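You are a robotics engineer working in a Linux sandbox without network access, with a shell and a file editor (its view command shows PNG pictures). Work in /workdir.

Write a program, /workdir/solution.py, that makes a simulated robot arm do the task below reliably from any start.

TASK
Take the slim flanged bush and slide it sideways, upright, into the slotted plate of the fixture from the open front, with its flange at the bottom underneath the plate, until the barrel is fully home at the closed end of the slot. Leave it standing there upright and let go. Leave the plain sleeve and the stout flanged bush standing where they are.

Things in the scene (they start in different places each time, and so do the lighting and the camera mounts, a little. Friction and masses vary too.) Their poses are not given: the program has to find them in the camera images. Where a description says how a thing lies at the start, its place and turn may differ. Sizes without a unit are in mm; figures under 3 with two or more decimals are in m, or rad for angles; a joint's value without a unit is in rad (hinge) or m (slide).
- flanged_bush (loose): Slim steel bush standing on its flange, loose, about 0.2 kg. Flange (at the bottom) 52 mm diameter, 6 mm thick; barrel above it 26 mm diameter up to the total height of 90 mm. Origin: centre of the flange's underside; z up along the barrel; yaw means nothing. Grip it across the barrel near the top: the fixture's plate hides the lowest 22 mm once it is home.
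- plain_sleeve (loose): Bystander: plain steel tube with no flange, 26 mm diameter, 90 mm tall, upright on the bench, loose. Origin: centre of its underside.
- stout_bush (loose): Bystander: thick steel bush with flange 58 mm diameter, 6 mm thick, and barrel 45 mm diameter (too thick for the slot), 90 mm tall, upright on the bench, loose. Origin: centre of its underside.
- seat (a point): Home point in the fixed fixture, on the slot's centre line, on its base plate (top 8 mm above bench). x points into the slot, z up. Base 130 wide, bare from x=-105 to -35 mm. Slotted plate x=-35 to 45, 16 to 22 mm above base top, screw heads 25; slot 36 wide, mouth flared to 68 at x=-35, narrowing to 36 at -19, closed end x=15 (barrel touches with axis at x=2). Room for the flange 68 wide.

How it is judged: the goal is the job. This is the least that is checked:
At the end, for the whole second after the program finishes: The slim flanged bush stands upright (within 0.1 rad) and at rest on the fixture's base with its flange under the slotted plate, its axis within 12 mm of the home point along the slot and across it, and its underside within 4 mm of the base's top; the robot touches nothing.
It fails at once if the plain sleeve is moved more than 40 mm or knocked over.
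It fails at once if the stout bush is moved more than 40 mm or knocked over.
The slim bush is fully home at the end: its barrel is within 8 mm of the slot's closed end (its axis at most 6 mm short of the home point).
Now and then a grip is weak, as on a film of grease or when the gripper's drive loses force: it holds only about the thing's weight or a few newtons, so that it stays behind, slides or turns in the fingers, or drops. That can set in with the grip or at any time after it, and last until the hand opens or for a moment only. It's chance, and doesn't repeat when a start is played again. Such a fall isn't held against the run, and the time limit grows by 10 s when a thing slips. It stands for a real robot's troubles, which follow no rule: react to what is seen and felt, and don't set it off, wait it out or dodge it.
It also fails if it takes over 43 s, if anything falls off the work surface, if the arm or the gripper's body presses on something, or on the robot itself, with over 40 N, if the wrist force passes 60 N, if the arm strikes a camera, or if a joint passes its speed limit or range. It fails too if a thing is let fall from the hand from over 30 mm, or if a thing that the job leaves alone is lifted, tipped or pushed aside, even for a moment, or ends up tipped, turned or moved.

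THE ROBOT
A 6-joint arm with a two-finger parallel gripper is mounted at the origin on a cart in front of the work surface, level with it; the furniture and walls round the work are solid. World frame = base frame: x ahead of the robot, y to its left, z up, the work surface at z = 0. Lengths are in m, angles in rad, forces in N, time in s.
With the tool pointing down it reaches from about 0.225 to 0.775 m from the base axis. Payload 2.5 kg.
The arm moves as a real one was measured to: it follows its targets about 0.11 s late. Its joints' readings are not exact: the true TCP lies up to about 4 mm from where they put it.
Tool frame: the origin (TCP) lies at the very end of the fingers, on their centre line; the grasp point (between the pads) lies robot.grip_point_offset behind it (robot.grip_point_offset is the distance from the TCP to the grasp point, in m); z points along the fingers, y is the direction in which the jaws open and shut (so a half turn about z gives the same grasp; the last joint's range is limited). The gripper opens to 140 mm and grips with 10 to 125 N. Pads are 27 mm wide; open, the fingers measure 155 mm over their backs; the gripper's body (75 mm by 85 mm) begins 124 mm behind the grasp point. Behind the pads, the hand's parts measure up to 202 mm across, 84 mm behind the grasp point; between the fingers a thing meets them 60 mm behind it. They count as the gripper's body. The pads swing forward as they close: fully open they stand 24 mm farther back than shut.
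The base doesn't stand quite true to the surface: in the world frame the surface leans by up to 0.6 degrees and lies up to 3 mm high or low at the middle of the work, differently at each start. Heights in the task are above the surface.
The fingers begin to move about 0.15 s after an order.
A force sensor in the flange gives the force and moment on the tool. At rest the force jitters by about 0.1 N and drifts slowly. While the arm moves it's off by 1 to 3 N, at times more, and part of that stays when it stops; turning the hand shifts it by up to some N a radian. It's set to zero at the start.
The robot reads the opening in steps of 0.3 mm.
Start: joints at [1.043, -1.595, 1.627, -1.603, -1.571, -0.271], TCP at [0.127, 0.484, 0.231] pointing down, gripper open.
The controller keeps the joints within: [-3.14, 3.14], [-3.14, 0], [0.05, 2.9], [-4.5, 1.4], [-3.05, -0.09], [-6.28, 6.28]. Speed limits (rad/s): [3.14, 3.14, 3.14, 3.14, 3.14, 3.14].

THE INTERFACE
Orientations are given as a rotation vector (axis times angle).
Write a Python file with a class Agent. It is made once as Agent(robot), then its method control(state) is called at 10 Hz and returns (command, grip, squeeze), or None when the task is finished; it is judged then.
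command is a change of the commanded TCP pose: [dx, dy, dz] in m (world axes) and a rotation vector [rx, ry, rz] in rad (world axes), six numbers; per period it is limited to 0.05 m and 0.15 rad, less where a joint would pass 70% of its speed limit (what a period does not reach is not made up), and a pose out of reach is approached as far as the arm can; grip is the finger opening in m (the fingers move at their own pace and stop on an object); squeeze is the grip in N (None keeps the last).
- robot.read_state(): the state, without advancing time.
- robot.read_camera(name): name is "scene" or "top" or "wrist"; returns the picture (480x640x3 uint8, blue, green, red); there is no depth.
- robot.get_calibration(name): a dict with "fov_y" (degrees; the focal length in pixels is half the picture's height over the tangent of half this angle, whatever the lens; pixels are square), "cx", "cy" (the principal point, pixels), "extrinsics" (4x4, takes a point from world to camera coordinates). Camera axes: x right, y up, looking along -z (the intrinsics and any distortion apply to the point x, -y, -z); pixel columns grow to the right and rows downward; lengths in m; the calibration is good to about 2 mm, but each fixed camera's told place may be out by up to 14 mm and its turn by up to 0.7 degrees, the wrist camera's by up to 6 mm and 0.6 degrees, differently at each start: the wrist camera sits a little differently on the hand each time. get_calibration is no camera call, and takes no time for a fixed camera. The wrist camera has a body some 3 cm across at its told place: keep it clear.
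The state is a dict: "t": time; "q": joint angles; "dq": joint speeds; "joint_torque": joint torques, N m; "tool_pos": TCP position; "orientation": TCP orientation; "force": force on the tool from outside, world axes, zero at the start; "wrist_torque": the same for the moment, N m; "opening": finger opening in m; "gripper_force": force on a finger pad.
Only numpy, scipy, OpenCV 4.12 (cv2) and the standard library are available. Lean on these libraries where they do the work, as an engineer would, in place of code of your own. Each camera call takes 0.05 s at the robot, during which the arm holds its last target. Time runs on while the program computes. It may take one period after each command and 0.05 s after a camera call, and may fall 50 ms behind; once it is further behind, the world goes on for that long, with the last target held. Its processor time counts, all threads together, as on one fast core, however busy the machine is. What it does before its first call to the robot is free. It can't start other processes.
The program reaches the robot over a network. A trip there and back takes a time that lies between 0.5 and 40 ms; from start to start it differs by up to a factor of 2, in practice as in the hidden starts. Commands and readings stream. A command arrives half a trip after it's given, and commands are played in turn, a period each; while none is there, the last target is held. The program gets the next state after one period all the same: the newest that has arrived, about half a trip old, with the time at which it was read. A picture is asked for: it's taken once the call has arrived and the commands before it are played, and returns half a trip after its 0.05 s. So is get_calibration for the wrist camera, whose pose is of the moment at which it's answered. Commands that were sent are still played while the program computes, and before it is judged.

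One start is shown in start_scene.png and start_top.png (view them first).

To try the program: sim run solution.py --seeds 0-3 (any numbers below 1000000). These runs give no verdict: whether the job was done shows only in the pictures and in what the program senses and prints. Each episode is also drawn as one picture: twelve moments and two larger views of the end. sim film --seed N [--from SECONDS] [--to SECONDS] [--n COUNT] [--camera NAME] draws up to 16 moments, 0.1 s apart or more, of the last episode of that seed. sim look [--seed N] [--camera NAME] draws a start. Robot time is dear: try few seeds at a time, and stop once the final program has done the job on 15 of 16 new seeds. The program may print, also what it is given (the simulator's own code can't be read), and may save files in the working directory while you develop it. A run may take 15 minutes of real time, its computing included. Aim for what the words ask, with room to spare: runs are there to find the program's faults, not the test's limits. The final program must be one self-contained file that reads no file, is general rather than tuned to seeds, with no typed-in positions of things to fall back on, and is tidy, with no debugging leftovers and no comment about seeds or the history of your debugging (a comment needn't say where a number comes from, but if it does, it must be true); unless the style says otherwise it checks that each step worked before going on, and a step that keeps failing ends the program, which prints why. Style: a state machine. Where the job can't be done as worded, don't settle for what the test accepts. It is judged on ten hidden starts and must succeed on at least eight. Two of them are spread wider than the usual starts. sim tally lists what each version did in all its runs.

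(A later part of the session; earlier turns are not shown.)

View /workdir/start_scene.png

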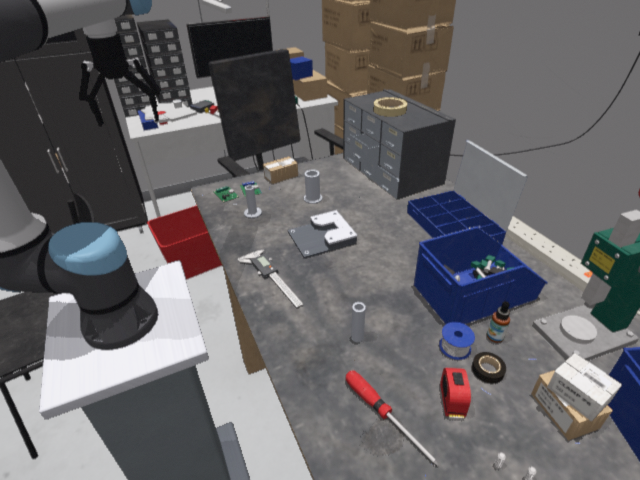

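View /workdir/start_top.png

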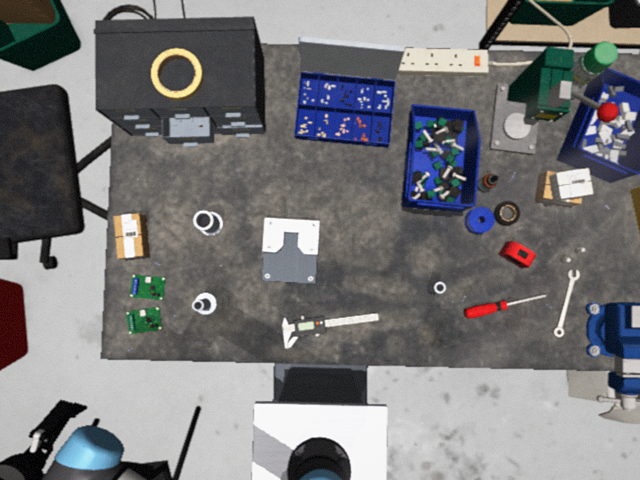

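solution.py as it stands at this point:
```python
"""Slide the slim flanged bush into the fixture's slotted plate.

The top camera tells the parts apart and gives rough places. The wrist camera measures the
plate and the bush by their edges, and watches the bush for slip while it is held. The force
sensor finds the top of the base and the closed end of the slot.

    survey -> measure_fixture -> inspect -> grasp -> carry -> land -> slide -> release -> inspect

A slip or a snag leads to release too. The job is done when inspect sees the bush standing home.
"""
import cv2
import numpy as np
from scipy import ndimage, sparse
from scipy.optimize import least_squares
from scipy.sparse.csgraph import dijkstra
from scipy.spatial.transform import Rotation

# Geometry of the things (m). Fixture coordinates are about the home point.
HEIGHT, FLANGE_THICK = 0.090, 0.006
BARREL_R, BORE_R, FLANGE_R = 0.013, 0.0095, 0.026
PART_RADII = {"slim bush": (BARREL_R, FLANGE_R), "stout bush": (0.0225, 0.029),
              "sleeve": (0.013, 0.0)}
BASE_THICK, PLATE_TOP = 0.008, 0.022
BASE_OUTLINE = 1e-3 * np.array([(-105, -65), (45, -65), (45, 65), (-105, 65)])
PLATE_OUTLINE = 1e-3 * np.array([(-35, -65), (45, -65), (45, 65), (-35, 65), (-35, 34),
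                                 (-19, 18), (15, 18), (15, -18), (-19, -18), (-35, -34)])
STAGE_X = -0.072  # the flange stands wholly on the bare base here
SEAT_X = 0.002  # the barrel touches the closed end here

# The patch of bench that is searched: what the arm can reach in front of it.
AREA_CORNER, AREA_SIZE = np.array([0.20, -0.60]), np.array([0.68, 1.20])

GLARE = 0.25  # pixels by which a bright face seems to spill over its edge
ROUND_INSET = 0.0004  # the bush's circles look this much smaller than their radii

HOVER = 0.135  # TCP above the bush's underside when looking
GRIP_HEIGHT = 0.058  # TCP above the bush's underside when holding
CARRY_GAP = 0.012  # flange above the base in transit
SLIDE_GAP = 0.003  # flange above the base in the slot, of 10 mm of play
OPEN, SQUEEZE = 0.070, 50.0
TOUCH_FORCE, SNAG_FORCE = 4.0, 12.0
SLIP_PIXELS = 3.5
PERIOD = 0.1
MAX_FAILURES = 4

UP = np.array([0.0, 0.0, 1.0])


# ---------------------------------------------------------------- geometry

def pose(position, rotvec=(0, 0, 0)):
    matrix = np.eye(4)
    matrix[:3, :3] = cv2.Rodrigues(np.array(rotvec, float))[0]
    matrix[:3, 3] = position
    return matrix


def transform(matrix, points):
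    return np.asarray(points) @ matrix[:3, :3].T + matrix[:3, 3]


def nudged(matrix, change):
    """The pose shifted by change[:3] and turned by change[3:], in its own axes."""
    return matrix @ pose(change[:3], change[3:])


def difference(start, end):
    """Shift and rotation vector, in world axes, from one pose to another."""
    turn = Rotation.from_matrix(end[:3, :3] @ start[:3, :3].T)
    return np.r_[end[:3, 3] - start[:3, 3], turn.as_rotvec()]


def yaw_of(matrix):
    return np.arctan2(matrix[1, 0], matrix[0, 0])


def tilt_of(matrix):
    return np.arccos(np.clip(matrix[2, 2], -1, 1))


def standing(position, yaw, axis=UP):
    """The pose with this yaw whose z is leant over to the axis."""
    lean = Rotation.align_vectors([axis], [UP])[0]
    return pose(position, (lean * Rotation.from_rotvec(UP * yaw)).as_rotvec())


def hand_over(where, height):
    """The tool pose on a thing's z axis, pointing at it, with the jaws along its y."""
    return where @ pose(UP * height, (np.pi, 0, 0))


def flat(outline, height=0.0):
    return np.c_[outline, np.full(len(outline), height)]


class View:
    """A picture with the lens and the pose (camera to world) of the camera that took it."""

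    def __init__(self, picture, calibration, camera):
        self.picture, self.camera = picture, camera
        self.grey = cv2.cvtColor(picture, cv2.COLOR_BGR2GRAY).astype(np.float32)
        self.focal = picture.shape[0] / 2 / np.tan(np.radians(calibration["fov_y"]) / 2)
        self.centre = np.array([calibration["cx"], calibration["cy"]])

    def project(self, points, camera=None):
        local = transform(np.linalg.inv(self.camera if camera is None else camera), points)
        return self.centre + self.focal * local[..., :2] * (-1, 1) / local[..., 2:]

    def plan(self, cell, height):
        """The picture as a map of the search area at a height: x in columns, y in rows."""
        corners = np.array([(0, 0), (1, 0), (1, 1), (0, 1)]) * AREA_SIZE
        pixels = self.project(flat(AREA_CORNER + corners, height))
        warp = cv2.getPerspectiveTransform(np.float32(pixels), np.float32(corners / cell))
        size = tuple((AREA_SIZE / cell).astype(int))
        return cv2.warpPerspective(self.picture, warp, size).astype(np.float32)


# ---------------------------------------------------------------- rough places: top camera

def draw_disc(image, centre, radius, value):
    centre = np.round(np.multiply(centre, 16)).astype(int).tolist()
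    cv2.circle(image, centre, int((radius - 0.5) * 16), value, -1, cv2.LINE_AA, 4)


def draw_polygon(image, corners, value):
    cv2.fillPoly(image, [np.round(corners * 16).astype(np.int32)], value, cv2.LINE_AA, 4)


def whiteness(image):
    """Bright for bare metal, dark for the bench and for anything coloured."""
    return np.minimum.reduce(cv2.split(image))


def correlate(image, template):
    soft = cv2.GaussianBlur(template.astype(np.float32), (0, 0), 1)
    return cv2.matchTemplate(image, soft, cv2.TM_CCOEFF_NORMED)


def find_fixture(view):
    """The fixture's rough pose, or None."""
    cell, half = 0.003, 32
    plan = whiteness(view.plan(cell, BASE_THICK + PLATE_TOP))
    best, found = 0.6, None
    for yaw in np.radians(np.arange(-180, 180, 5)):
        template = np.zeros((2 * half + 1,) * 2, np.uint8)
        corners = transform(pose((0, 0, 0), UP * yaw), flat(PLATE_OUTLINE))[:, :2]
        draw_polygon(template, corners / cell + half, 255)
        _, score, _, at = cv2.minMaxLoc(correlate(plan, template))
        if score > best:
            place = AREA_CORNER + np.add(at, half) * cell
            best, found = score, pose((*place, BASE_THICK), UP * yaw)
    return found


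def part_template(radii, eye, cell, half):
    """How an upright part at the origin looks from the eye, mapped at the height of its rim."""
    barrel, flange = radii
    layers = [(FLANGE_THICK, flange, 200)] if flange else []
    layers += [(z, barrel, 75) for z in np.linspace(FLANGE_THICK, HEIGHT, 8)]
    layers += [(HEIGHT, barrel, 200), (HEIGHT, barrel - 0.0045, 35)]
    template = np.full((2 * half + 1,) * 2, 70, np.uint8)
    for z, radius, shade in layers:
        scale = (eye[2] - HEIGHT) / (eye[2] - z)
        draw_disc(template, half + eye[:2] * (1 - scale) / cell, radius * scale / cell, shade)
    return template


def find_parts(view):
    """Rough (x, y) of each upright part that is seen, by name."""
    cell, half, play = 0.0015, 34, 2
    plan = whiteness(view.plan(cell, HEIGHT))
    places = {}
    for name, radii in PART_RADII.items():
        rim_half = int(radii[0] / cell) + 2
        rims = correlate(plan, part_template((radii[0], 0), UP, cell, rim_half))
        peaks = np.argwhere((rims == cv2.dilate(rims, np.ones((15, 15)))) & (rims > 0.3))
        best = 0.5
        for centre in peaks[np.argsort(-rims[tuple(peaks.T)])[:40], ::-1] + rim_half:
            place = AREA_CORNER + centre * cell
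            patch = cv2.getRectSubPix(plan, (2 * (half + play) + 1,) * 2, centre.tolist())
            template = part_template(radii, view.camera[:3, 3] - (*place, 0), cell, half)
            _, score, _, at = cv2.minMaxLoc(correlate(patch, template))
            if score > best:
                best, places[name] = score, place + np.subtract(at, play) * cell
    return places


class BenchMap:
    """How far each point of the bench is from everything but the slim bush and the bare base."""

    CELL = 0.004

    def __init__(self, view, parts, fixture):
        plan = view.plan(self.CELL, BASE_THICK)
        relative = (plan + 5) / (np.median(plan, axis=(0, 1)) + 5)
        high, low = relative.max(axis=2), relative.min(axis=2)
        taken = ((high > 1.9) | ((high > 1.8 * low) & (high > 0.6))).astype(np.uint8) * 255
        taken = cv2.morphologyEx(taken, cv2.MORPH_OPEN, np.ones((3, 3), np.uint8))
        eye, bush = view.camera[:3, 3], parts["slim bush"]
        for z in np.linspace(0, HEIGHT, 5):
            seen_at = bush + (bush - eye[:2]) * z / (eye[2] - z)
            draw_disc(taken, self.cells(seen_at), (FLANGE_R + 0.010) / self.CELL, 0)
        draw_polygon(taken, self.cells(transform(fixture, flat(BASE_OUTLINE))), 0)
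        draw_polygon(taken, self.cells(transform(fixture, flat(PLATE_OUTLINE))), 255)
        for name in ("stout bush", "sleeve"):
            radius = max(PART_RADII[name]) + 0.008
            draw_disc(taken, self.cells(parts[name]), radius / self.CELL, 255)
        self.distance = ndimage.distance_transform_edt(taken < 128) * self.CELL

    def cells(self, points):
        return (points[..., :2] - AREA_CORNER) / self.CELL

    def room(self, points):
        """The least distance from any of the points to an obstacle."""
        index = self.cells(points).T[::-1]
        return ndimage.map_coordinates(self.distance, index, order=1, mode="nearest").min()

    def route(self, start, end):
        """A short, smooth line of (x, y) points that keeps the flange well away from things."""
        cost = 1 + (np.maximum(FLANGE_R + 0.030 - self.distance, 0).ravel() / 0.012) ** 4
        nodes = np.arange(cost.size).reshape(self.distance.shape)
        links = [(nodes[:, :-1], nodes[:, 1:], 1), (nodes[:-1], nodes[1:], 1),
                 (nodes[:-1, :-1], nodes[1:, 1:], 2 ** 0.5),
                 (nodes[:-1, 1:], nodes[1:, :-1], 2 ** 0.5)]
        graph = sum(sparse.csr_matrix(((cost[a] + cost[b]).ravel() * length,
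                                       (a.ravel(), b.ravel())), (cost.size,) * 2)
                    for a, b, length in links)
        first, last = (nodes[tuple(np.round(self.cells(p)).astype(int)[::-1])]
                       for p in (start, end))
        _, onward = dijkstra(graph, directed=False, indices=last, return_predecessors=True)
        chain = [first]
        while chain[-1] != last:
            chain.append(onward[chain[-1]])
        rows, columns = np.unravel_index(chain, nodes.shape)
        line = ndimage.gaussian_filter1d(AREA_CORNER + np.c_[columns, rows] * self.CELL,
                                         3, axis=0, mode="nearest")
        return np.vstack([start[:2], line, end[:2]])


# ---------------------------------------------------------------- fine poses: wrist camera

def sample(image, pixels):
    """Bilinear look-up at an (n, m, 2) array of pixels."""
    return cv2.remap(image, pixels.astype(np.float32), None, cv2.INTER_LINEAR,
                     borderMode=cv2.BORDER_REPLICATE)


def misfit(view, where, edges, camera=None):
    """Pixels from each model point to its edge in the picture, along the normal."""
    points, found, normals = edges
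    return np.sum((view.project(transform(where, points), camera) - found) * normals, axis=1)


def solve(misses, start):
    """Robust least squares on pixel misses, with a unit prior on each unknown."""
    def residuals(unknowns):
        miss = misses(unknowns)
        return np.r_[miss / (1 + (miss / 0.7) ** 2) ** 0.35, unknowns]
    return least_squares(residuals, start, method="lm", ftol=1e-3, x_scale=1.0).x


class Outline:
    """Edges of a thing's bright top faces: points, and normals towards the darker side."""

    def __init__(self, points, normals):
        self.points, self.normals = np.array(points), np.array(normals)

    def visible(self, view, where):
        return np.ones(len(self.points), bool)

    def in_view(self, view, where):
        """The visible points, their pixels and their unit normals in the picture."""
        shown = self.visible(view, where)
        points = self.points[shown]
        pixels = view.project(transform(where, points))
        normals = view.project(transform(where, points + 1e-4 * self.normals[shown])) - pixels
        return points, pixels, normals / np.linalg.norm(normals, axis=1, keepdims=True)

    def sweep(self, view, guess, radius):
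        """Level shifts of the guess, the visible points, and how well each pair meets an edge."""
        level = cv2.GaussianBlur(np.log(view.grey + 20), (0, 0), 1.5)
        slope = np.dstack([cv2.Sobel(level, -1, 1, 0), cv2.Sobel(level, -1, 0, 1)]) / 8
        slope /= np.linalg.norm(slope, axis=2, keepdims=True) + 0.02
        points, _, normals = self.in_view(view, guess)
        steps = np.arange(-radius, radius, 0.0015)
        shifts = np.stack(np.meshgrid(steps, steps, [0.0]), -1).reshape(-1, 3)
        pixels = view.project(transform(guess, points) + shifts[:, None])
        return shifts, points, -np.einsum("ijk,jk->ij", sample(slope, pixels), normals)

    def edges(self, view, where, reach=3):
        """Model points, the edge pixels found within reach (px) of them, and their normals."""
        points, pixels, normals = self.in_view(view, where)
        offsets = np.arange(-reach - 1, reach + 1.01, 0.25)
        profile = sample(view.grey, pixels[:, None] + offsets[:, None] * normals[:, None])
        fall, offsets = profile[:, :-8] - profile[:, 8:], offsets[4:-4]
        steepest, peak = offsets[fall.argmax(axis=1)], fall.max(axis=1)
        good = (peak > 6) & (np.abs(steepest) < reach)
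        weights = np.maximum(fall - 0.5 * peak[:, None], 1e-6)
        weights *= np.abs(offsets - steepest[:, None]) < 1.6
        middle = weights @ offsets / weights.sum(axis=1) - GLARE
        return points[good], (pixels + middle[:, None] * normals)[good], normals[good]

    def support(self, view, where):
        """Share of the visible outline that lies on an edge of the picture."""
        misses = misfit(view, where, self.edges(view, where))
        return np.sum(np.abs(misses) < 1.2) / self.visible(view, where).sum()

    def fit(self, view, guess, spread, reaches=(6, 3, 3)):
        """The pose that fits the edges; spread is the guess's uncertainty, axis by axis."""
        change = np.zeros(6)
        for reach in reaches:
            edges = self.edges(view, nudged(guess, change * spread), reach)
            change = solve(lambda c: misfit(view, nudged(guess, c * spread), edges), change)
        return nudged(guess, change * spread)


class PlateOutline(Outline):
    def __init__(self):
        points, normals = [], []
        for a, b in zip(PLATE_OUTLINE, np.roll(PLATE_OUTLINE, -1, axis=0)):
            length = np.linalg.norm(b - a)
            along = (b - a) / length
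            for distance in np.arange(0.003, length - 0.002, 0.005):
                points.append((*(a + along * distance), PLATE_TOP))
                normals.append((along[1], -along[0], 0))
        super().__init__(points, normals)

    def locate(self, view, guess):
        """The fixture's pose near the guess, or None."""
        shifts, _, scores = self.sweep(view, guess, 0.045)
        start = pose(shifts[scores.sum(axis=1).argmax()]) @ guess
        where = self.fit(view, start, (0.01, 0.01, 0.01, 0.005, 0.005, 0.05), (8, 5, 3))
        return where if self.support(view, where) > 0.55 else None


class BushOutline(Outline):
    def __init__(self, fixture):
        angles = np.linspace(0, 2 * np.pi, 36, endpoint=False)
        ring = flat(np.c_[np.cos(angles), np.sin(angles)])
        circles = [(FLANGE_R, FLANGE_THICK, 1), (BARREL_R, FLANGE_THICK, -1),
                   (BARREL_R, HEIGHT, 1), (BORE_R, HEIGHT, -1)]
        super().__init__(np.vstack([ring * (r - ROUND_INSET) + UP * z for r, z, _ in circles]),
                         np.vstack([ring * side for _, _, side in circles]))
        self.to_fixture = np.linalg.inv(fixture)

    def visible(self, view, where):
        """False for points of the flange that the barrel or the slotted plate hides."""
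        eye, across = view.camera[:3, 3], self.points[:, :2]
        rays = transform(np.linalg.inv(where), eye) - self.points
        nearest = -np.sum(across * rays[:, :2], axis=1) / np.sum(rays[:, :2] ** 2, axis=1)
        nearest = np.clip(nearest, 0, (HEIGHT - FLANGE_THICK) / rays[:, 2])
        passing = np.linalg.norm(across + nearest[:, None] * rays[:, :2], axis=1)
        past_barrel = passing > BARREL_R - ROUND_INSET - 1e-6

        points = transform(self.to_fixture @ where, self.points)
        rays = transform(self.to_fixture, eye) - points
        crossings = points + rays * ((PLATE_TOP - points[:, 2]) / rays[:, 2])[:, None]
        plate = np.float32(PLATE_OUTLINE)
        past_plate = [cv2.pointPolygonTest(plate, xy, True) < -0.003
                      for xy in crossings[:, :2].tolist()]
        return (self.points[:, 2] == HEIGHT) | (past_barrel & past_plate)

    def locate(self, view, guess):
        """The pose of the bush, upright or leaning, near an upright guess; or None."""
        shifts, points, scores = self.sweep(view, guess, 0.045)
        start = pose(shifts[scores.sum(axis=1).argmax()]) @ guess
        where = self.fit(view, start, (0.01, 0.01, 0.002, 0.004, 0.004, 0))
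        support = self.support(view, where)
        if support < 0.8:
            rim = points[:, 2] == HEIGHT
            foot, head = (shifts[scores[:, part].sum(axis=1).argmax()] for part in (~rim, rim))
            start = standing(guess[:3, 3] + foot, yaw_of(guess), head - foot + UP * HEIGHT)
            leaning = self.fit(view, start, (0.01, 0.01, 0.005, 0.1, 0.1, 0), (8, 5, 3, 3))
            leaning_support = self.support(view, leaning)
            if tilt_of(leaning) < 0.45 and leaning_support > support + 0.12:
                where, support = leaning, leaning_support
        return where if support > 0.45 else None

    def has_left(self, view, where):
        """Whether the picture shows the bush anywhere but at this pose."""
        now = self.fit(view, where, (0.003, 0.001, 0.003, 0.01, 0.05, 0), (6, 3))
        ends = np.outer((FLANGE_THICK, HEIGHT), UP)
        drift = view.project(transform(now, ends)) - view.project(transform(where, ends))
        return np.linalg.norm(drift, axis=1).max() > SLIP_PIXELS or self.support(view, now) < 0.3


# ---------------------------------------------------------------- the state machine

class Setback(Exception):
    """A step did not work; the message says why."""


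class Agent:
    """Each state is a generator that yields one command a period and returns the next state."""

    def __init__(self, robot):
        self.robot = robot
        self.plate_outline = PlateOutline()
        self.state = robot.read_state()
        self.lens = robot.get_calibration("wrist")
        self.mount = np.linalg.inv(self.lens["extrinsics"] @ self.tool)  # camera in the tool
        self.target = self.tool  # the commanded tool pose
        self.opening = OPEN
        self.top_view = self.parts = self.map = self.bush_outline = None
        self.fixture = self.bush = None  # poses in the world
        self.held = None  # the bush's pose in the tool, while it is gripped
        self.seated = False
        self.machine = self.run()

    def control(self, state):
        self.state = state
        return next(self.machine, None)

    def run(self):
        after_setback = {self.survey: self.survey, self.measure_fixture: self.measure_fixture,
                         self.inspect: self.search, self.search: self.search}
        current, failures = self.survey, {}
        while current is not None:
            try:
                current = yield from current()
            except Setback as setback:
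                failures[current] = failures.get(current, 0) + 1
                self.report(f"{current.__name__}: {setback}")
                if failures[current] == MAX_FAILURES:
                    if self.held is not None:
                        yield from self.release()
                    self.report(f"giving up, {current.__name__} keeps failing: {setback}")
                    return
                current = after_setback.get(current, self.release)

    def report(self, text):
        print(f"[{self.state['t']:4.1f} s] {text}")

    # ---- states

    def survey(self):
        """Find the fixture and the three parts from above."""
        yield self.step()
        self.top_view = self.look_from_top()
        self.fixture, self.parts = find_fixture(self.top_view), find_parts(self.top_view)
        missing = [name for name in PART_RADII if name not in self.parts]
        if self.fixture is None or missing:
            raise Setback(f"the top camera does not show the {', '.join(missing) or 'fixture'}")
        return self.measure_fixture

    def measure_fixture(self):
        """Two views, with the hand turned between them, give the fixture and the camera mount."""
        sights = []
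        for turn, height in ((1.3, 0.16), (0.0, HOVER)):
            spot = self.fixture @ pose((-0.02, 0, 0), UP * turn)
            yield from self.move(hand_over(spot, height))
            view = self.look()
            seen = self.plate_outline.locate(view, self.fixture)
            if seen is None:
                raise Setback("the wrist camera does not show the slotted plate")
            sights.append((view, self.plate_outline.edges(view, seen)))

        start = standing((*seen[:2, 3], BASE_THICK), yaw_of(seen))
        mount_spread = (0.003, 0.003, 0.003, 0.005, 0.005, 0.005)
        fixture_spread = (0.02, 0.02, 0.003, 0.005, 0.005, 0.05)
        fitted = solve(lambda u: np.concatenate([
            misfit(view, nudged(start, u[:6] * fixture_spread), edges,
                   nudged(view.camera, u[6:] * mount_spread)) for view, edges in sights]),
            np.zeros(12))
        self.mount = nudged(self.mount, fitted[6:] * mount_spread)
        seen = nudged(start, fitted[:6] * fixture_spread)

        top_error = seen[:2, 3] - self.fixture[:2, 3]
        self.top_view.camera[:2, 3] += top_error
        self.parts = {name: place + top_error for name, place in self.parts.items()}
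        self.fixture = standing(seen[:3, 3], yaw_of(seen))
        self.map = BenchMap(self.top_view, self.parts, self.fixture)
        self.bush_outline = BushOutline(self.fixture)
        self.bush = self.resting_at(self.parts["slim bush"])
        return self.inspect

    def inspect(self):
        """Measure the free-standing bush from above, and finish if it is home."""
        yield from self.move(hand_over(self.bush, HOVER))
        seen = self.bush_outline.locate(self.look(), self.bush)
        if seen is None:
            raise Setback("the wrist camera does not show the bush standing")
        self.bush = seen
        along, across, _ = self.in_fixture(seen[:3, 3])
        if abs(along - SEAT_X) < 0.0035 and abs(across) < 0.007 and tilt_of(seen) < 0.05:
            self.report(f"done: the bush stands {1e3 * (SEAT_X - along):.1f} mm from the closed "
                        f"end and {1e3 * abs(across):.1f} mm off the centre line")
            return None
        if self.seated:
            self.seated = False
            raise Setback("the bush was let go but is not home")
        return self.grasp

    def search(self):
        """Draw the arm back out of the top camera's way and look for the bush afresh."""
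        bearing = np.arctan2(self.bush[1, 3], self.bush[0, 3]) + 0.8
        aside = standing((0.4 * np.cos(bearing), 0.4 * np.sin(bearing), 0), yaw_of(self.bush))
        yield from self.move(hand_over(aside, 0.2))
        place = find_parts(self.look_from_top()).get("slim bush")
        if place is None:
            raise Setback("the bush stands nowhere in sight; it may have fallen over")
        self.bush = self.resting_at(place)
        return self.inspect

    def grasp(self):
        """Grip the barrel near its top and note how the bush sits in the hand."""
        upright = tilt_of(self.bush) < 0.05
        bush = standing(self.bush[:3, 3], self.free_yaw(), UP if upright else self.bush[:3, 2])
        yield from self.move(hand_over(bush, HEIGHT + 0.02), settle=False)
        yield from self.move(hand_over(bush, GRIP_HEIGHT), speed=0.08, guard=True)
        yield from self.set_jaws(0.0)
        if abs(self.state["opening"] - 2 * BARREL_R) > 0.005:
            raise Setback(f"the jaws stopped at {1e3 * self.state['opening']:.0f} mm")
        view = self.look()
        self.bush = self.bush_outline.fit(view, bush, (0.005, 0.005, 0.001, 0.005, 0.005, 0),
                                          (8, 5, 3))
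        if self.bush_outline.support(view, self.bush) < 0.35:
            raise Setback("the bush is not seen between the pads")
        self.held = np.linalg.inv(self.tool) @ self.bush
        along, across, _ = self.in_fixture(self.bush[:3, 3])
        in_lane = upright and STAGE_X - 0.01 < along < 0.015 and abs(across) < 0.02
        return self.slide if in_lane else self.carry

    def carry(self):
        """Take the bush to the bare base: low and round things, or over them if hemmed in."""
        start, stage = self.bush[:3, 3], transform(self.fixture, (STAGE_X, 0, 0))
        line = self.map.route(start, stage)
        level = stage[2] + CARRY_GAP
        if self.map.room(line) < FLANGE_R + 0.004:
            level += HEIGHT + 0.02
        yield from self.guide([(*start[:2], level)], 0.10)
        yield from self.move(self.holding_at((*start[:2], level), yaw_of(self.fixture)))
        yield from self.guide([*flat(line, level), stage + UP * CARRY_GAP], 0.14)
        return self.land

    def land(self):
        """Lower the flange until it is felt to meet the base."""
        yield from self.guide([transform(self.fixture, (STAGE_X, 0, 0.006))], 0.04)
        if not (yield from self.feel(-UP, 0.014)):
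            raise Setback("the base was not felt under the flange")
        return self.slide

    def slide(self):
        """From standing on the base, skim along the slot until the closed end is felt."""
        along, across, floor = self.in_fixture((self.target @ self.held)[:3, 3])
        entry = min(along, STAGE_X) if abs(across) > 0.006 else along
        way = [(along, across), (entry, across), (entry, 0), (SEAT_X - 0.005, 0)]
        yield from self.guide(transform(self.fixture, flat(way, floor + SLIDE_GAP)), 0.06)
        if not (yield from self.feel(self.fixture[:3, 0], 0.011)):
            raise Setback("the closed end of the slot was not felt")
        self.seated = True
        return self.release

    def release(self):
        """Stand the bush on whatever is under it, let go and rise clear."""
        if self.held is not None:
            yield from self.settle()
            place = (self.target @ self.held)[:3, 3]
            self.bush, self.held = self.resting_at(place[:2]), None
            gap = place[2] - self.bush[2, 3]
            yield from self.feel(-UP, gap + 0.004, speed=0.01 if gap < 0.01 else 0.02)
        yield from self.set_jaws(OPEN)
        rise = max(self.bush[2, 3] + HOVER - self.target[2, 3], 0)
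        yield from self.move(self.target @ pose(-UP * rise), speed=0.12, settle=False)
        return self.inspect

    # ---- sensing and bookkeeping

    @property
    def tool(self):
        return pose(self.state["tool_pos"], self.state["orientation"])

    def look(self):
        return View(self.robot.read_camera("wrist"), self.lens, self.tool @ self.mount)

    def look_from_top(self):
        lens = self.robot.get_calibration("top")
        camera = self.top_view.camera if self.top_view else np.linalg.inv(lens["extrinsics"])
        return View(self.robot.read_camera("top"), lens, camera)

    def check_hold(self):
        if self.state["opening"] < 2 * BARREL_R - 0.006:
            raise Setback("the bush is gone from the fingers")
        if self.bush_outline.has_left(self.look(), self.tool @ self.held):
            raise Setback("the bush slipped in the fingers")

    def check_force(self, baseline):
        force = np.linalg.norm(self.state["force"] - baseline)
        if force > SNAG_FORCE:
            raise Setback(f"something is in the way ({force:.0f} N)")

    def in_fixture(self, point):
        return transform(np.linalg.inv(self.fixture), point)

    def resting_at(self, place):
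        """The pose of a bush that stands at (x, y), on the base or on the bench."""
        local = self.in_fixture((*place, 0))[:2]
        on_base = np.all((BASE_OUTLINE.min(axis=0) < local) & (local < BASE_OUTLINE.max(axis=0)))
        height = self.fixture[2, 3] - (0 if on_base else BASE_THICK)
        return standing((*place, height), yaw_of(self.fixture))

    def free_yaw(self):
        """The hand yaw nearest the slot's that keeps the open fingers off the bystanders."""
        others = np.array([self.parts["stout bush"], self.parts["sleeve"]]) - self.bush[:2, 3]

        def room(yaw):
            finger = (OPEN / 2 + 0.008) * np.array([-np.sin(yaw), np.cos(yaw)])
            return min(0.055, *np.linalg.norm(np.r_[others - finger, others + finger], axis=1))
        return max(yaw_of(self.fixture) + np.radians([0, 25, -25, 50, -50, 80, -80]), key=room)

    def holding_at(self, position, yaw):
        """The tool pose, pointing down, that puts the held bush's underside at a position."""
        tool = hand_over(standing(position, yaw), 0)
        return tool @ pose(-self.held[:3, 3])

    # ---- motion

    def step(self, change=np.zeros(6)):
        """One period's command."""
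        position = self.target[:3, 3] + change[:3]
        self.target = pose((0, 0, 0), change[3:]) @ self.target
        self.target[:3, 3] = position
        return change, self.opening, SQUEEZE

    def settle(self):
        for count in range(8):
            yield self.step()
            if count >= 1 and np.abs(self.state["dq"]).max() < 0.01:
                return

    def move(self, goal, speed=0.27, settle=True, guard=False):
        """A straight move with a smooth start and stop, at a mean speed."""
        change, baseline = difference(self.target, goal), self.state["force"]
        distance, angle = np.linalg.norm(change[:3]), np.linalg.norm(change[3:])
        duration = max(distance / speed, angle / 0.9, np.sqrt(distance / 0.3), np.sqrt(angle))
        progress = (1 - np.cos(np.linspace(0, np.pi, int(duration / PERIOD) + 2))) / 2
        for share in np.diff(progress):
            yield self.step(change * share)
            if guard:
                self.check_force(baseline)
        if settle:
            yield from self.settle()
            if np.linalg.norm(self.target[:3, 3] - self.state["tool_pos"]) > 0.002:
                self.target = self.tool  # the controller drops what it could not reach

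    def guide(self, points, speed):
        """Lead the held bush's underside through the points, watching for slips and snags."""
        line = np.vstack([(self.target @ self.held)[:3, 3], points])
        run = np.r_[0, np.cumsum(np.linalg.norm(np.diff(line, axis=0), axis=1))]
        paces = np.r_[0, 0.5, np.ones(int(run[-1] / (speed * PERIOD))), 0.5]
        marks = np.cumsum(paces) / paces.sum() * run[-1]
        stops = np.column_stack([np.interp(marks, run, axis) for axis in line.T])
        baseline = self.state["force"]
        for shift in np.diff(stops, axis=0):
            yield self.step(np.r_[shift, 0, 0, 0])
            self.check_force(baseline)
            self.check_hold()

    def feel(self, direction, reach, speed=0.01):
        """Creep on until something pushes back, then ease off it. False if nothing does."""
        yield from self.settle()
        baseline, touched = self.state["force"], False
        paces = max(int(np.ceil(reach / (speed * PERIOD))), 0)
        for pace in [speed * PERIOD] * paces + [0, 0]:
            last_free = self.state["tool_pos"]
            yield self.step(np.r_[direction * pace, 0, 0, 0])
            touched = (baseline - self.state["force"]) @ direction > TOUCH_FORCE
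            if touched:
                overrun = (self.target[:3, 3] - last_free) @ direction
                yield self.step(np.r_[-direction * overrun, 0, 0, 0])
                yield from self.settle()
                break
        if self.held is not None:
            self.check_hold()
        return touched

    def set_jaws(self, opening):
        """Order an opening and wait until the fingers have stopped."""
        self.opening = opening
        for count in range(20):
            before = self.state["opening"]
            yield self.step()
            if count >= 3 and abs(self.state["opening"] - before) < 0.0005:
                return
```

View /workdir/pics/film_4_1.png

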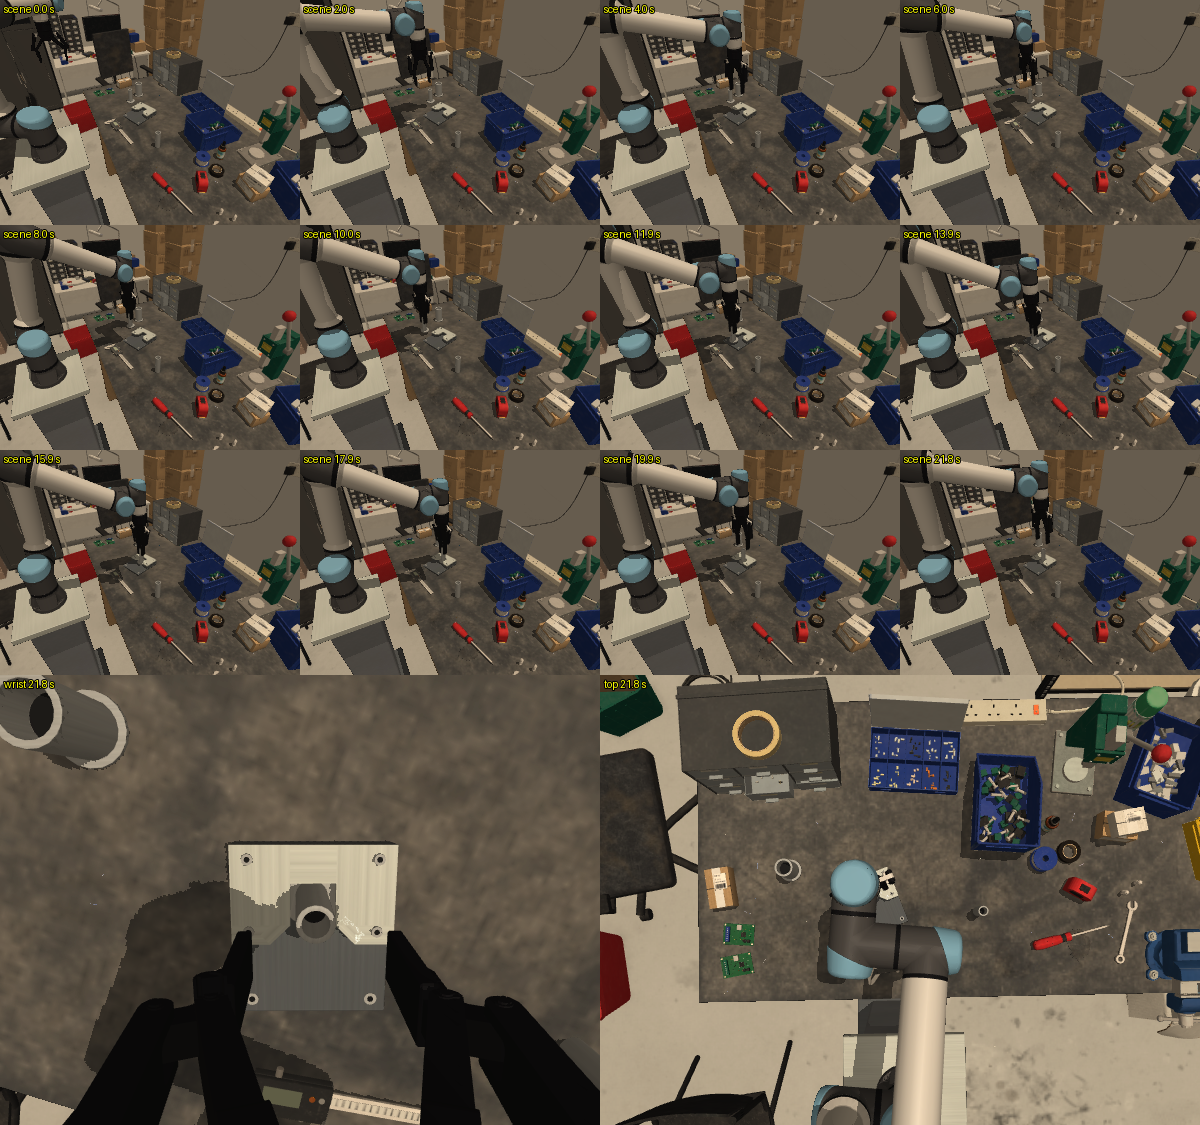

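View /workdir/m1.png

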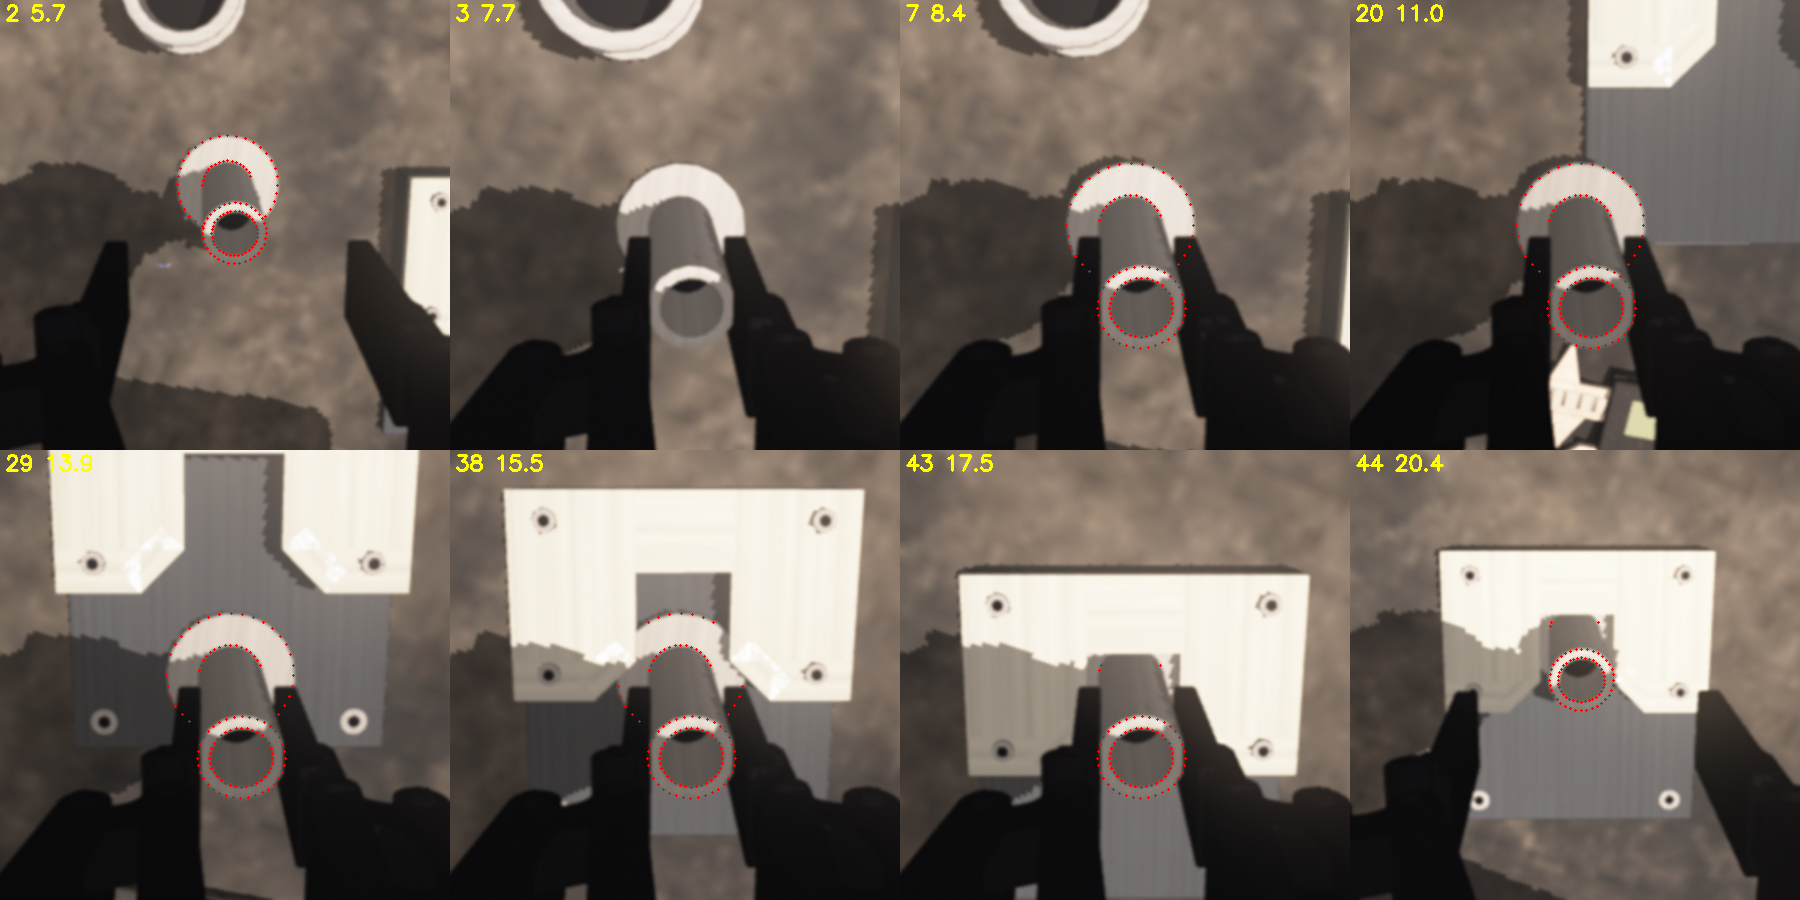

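```bash
cd /workdir; sim run dbg.py --seeds 2-6; for f in d/r_*.txt; do echo $f $(grep -o 'watch.*' $f | awk '{print $NF}' | sort -n | head -1); done
```

```text
seed 2: ran (21.49 s, 0.14 s of it while the program computed)
  peaks (forces smoothed over 0.04 s; joint_speed as a share of its limit): {'wrist_N': 12.04, 'joint_speed': 0.43}
  printed:
          locate#2 [616.4 221.6  -2.1] d [-1.3  0.7 -0.9] tilt 0.003 sup 0.91
          locate#47 [526.6  50.3   6.1] d [-0.6 -0.3 -0.8] tilt 0.001 sup 0.78
    [20.1 s] done: the bush stands -0.1 mm from the closed end and 0.5 mm off the centre line
    log 524_51 fz 6.8 yaw -19
seed 3: ran (22.26 s, 0.13 s of it while the program computed)
  peaks (forces smoothed over 0.04 s; joint_speed as a share of its limit): {'wrist_N': 19.18, 'joint_speed': 0.43}
  printed:
          locate#2 [ 558.9 -224.7   -0.7] d [ 1.7  1.  -1.8] tilt 0.006 sup 0.85
          locate#48 [538.2  17.4   7.3] d [-2.2 -0.2 -1.8] tilt 0.001 sup 0.94
    [20.9 s] done: the bush stands -0.0 mm from the closed end and 0.0 mm off the centre line
    log 536_17 fz 9.1 yaw 4
seed 4: ran (23.05 s, 0.12 s of it while the program computed)
  peaks (forces smoothed over 0.04 s; joint_speed as a share of its limit): {'wrist_N': 10.94, 'joint_speed': 0.43}
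  printed:
          locate#2 [572.  261.7  -4.2] d [-4.3  0.9 -2.2] tilt 0.007 sup 0.97
          locate#47 [646.5 -17.3   5.2] d [-0.1  0.4 -0.7] tilt 0.000 sup 0.94
    [21.7 s] done: the bush stands -0.8 mm from the closed end and 0.3 mm off the centre line
    log 643_-16 fz 6.0 yaw -19
seed 5: ran (22.68 s, 0.18 s of it while the program computed)
  peaks (forces smoothed over 0.04 s; joint_speed as a share of its limit): {'wrist_N': 15.93, 'joint_speed': 0.43}
  printed:
          locate#2 [610.7 209.3  -2.8] d [-1.6  1.2 -0.8] tilt 0.007 sup 0.98
          locate#48 [622.9 -49.    5.9] d [-0.1 -0.1 -0. ] tilt 0.002 sup 0.83
    [21.3 s] done: the bush stands -1.1 mm from the closed end and 0.1 mm off the centre line
    log 619_-48 fz 5.9 yaw -10
seed 6: ran (22.97 s, 0.12 s of it while the program computed)
  peaks (forces smoothed over 0.04 s; joint_speed as a share of its limit): {'wrist_N': 17.25, 'joint_speed': 0.43}
  printed:
          locate#2 [495.7 218.9   1.8] d [ 1.2 -1.   0.2] tilt 0.007 sup 0.96
          locate#48 [682.3 -21.6   9.3] d [ 0.7  0.2 -0.4] tilt 0.002 sup 0.95
    [21.6 s] done: the bush stands -1.2 mm from the closed end and 0.3 mm off the centre line
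    log 679_-21 fz 9.6 yaw -5
seed 2 drawn, picture: /workdir/pics/film_9_2.png
seed 3 drawn, picture: /workdir/pics/film_9_3.png
seed 4 drawn, picture: /workdir/pics/film_9_4.png
seed 5 drawn, picture: /workdir/pics/film_9_5.png
seed 6 drawn, picture: /workdir/pics/film_9_6.png
5 run
d/r_521_80.txt 0.74
d/r_524_51.txt 0.78
d/r_536_17.txt 0.79
d/r_619_-48.txt 0.82
d/r_643_-16.txt 0.82
d/r_679_-21.txt 0.88
```

```bash
cd /workdir; python3 - <<'E'
s=open('solution.py').read()
def rep(a,b):
    global s
    assert s.count(a)==1,a
    s=s.replace(a,b)
rep('''    places = {}
    for name, radii''','''    matches = []
    for name, radii''')
rep('''        best = 0.5
''','')
rep('''            if score > best:
                best, places[name] = score, place + np.subtract(at, play) * cell
    return places''','''            matches.append((score, name, place + np.subtract(at, play) * cell))
    places = {}
    for score, name, place in sorted(matches, key=lambda match: -match[0]):
        vacant = all(np.linalg.norm(place - other) > 0.03 for other in places.values())
        if score > 0.5 and vacant and name not in places:
            places[name] = place
    return places''')
rep('''        support = self.support(view, where)
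        if support < 0.8:
            rim = points[:, 2] == HEIGHT
''','''        support, rim = self.support(view, where), points[:, 2] == HEIGHT
        if support < 0.8 and np.sum(~rim) > 25:
''')
rep('''    """A step did not work; the message says why."""
''','''    """A step did not work: why, and the state to go on with (by default, release)."""

    def __init__(self, reason, then=None):
        super().__init__(reason)
        self.then = then
''')
rep('''        after_setback = {self.survey: self.survey, self.measure_fixture: self.measure_fixture,
                         self.inspect: self.search, self.search: self.search}
''','')
rep("after_setback.get(current, self.release)","setback.then or self.release")
rep('''or 'fixture'}")''','''or 'fixture'}",
                          self.survey)''')
rep('''the slotted plate")''','''the plate", self.measure_fixture)''')
rep('''"the wrist camera does not show the bush standing")''','''"the bush is not seen standing; it may have fallen over", self.search)''')
rep('''is not home")''','''is not home", self.grasp)''')
rep('''"""Draw the arm back out of the top camera's way and look for the bush afresh."""''','''"""Look for the bush with the top camera; failing that, inspect from another angle."""''')
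rep('''        if place is None:
            raise Setback("the bush stands nowhere in sight; it may have fallen over")
        self.bush = self.resting_at(place)
''','''        if place is None:
            self.bush = self.bush @ pose((0, 0, 0), UP * 0.6)
        else:
            self.bush = self.resting_at(place)
''')
rep('''        upright = tilt_of(self.bush) < 0.05
''','''        along, across, _ = self.in_fixture(self.bush[:3, 3])
        in_lane = STAGE_X - 0.01 < along < 0.015 and abs(across) < 0.02
        upright = in_lane or tilt_of(self.bush) < 0.04
''')
rep('''        along, across, _ = self.in_fixture(self.bush[:3, 3])
        in_lane = upright and STAGE_X - 0.01 < along < 0.015 and abs(across) < 0.02
''','')
rep('''        if self.held is not None:
            yield from self.settle()
            place = (self.target @ self.held)[:3, 3]
            self.bush, self.held = self.resting_at(place[:2]), None
            gap = place[2] - self.bush[2, 3]
            yield from self.feel(-UP, gap + 0.004, speed=0.01 if gap < 0.01 else 0.02)
''','''        if self.held is not None:
            place = (self.target @ self.held)[:3, 3]
            if self.gripping and place[2] > HEIGHT:  # there may be a bystander underneath
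                for height in (place[2], 0.035):
                    place = transform(self.fixture, (STAGE_X, 0, height))
                    yield from self.move(self.holding_at(place), speed=0.15)
            self.bush, self.held = self.resting_at(place[:2]), None
            if self.gripping:
                gap = place[2] - self.bush[2, 3]
                yield from self.feel(-UP, gap + 0.005, speed=0.01 if gap < 0.01 else 0.016)
''')
rep('''    def look(self):''','''    @property
    def gripping(self):
        return abs(self.state["opening"] - 2 * BARREL_R) < 0.006

    def look(self):''')
rep('''abs(self.state["opening"] - 2 * BARREL_R) > 0.005:''','not self.gripping:')
rep('''self.state["opening"] < 2 * BARREL_R - 0.006:''','not self.gripping:')
rep("self.holding_at((*start[:2], level), yaw_of(self.fixture))","self.holding_at((*start[:2], level))")
rep('''holding_at(self, position, yaw):
        """The tool pose, pointing down, that puts the held bush's underside at a position."""
        tool = hand_over(standing(position, yaw), 0)''','''holding_at(self, position):
        """The tool pose, square to the fixture, that puts the held bush's underside here."""
        tool = hand_over(standing(position, yaw_of(self.fixture)), 0)''')
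rep('''the bush stands {1e3 * (SEAT_X - along):.1f} mm from the closed "
                        f"end and {1e3 * abs(across):.1f} mm off the centre line")''','''the bush stands at x = {1e3 * along:.1f}, y = {1e3 * across:.1f} "
                        f"mm; it touches the closed end at x = {1e3 * SEAT_X:.0f}")''')
rep("SLIP_PIXELS = 3.5","SLIP_PIXELS = 3.0")
open('solution.py','w').write(s)
E
cat > inj_tail.py <<'E'

_B=Agent
class Agent(_B):
    loose=0
    def control(s,st):
        c=super().control(st)
        if c is None or s.map is None: return c
        n=s.names(); x,y,_=s.in_fixture(st['tool_pos'])*1e3; k=int(round(s.fixture[1,3]*1e3))
        key=min(CASES,key=lambda q:abs(q-k))
        if s.loose==0 and CASES[key](n,x,y): s.loose=1; print('loosen at',st['t'],n,x,y)
        if s.loose==1 and c[1]>.05: s.loose=2
        return (c[0],.0268,10) if s.loose==1 else c
E
(cat solution.py dbg_tail.py inj_tail.py; cat <<'E'
CASES={80:lambda n,x,y:n.startswith('carry') and x<10, 17:lambda n,x,y:n.startswith('carry') and abs(y)<118, 51:lambda n,x,y:n.startswith('slide') and x>-45}
E
) > inj.py; sim run inj.py --seeds 1-3
```

```text
seed 1: ran (28.52 s, 0.12 s of it while the program computed)
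  peaks (forces smoothed over 0.04 s; joint_speed as a share of its limit): {'wrist_N': 18.8, 'joint_speed': 0.43}
  printed:
          locate#2 [501.8 234.7  -2.9] d [-1.8 -2.1 -2.6] tilt 0.008 sup 0.91
    loosen at 9.35 carry/guide 5.668485681458391 136.48122747486084
    [ 9.7 s] carry: the bush slipped in the fingers
          locate#14 [451.9 185.1  -2.3] d [ 4.2  2.2 -1.9] tilt 0.008 sup 0.90
          locate#52 [524.4  81.8   7.5] d [ 0.5  0.1 -0.1] tilt 0.001 sup 0.79
    [27.1 s] done: the bush stands at x = 2.9, y = -0.0 mm; it touches the closed end at x = 2
    log 521_80 fz 7.6 yaw 21
seed 2: ran (26.62 s, 0.14 s of it while the program computed)
  peaks (forces smoothed over 0.04 s; joint_speed as a share of its limit): {'wrist_N': 20.71, 'joint_speed': 0.43}
  printed:
          locate#2 [616.4 221.6  -2.1] d [-1.3  0.7 -0.9] tilt 0.003 sup 0.91
    loosen at 14.825 slide/guide -44.791498004634335 -0.49956097106271247
    [15.3 s] slide: the bush slipped in the fingers
          locate#42 [492.4  62.5   5.2] d [-11.2   3.9  -1.6] tilt 0.003 sup 0.96
          locate#52 [526.6  50.5   6. ] d [-1.  -0.  -0.8] tilt 0.001 sup 0.79
    [25.2 s] done: the bush stands at x = 2.1, y = -0.3 mm; it touches the closed end at x = 2
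    log 524_51 fz 6.8 yaw -19
seed 3: ran (36.05 s, 0.13 s of it while the program computed)
  peaks (forces smoothed over 0.04 s; joint_speed as a share of its limit): {'wrist_N': 27.91, 'joint_speed': 0.43}
  printed:
          locate#2 [ 558.9 -224.7   -0.7] d [ 1.7  1.  -1.8] tilt 0.006 sup 0.85
    loosen at 11.1 carry/guide -92.1389654682716 -109.22283656541175
    [11.4 s] carry: the bush slipped in the fingers
          locate#24 [450.9 -58.8   5. ] d [-1.1 -0.2  3.8] tilt 0.268 sup 0.58
    [18.7 s] carry: the bush slipped in the fingers
          locate#30 [451.7 -54.5   6.5] d [-0.3 -0.9 -2.6] tilt 0.308 sup 0.57
          locate#60 [538.4  17.2   7.4] d [-1.1 -0.3 -1.7] tilt 0.001 sup 0.92
    [34.7 s] done: the bush stands at x = 2.2, y = -0.2 mm; it touches the closed end at x = 2
    log 536_17 fz 9.1 yaw 4
seed 1 drawn, picture: /workdir/pics/film_12_1.png
seed 2 drawn, picture: /workdir/pics/film_12_2.png
seed 3 drawn, picture: /workdir/pics/film_12_3.png
3 run
```

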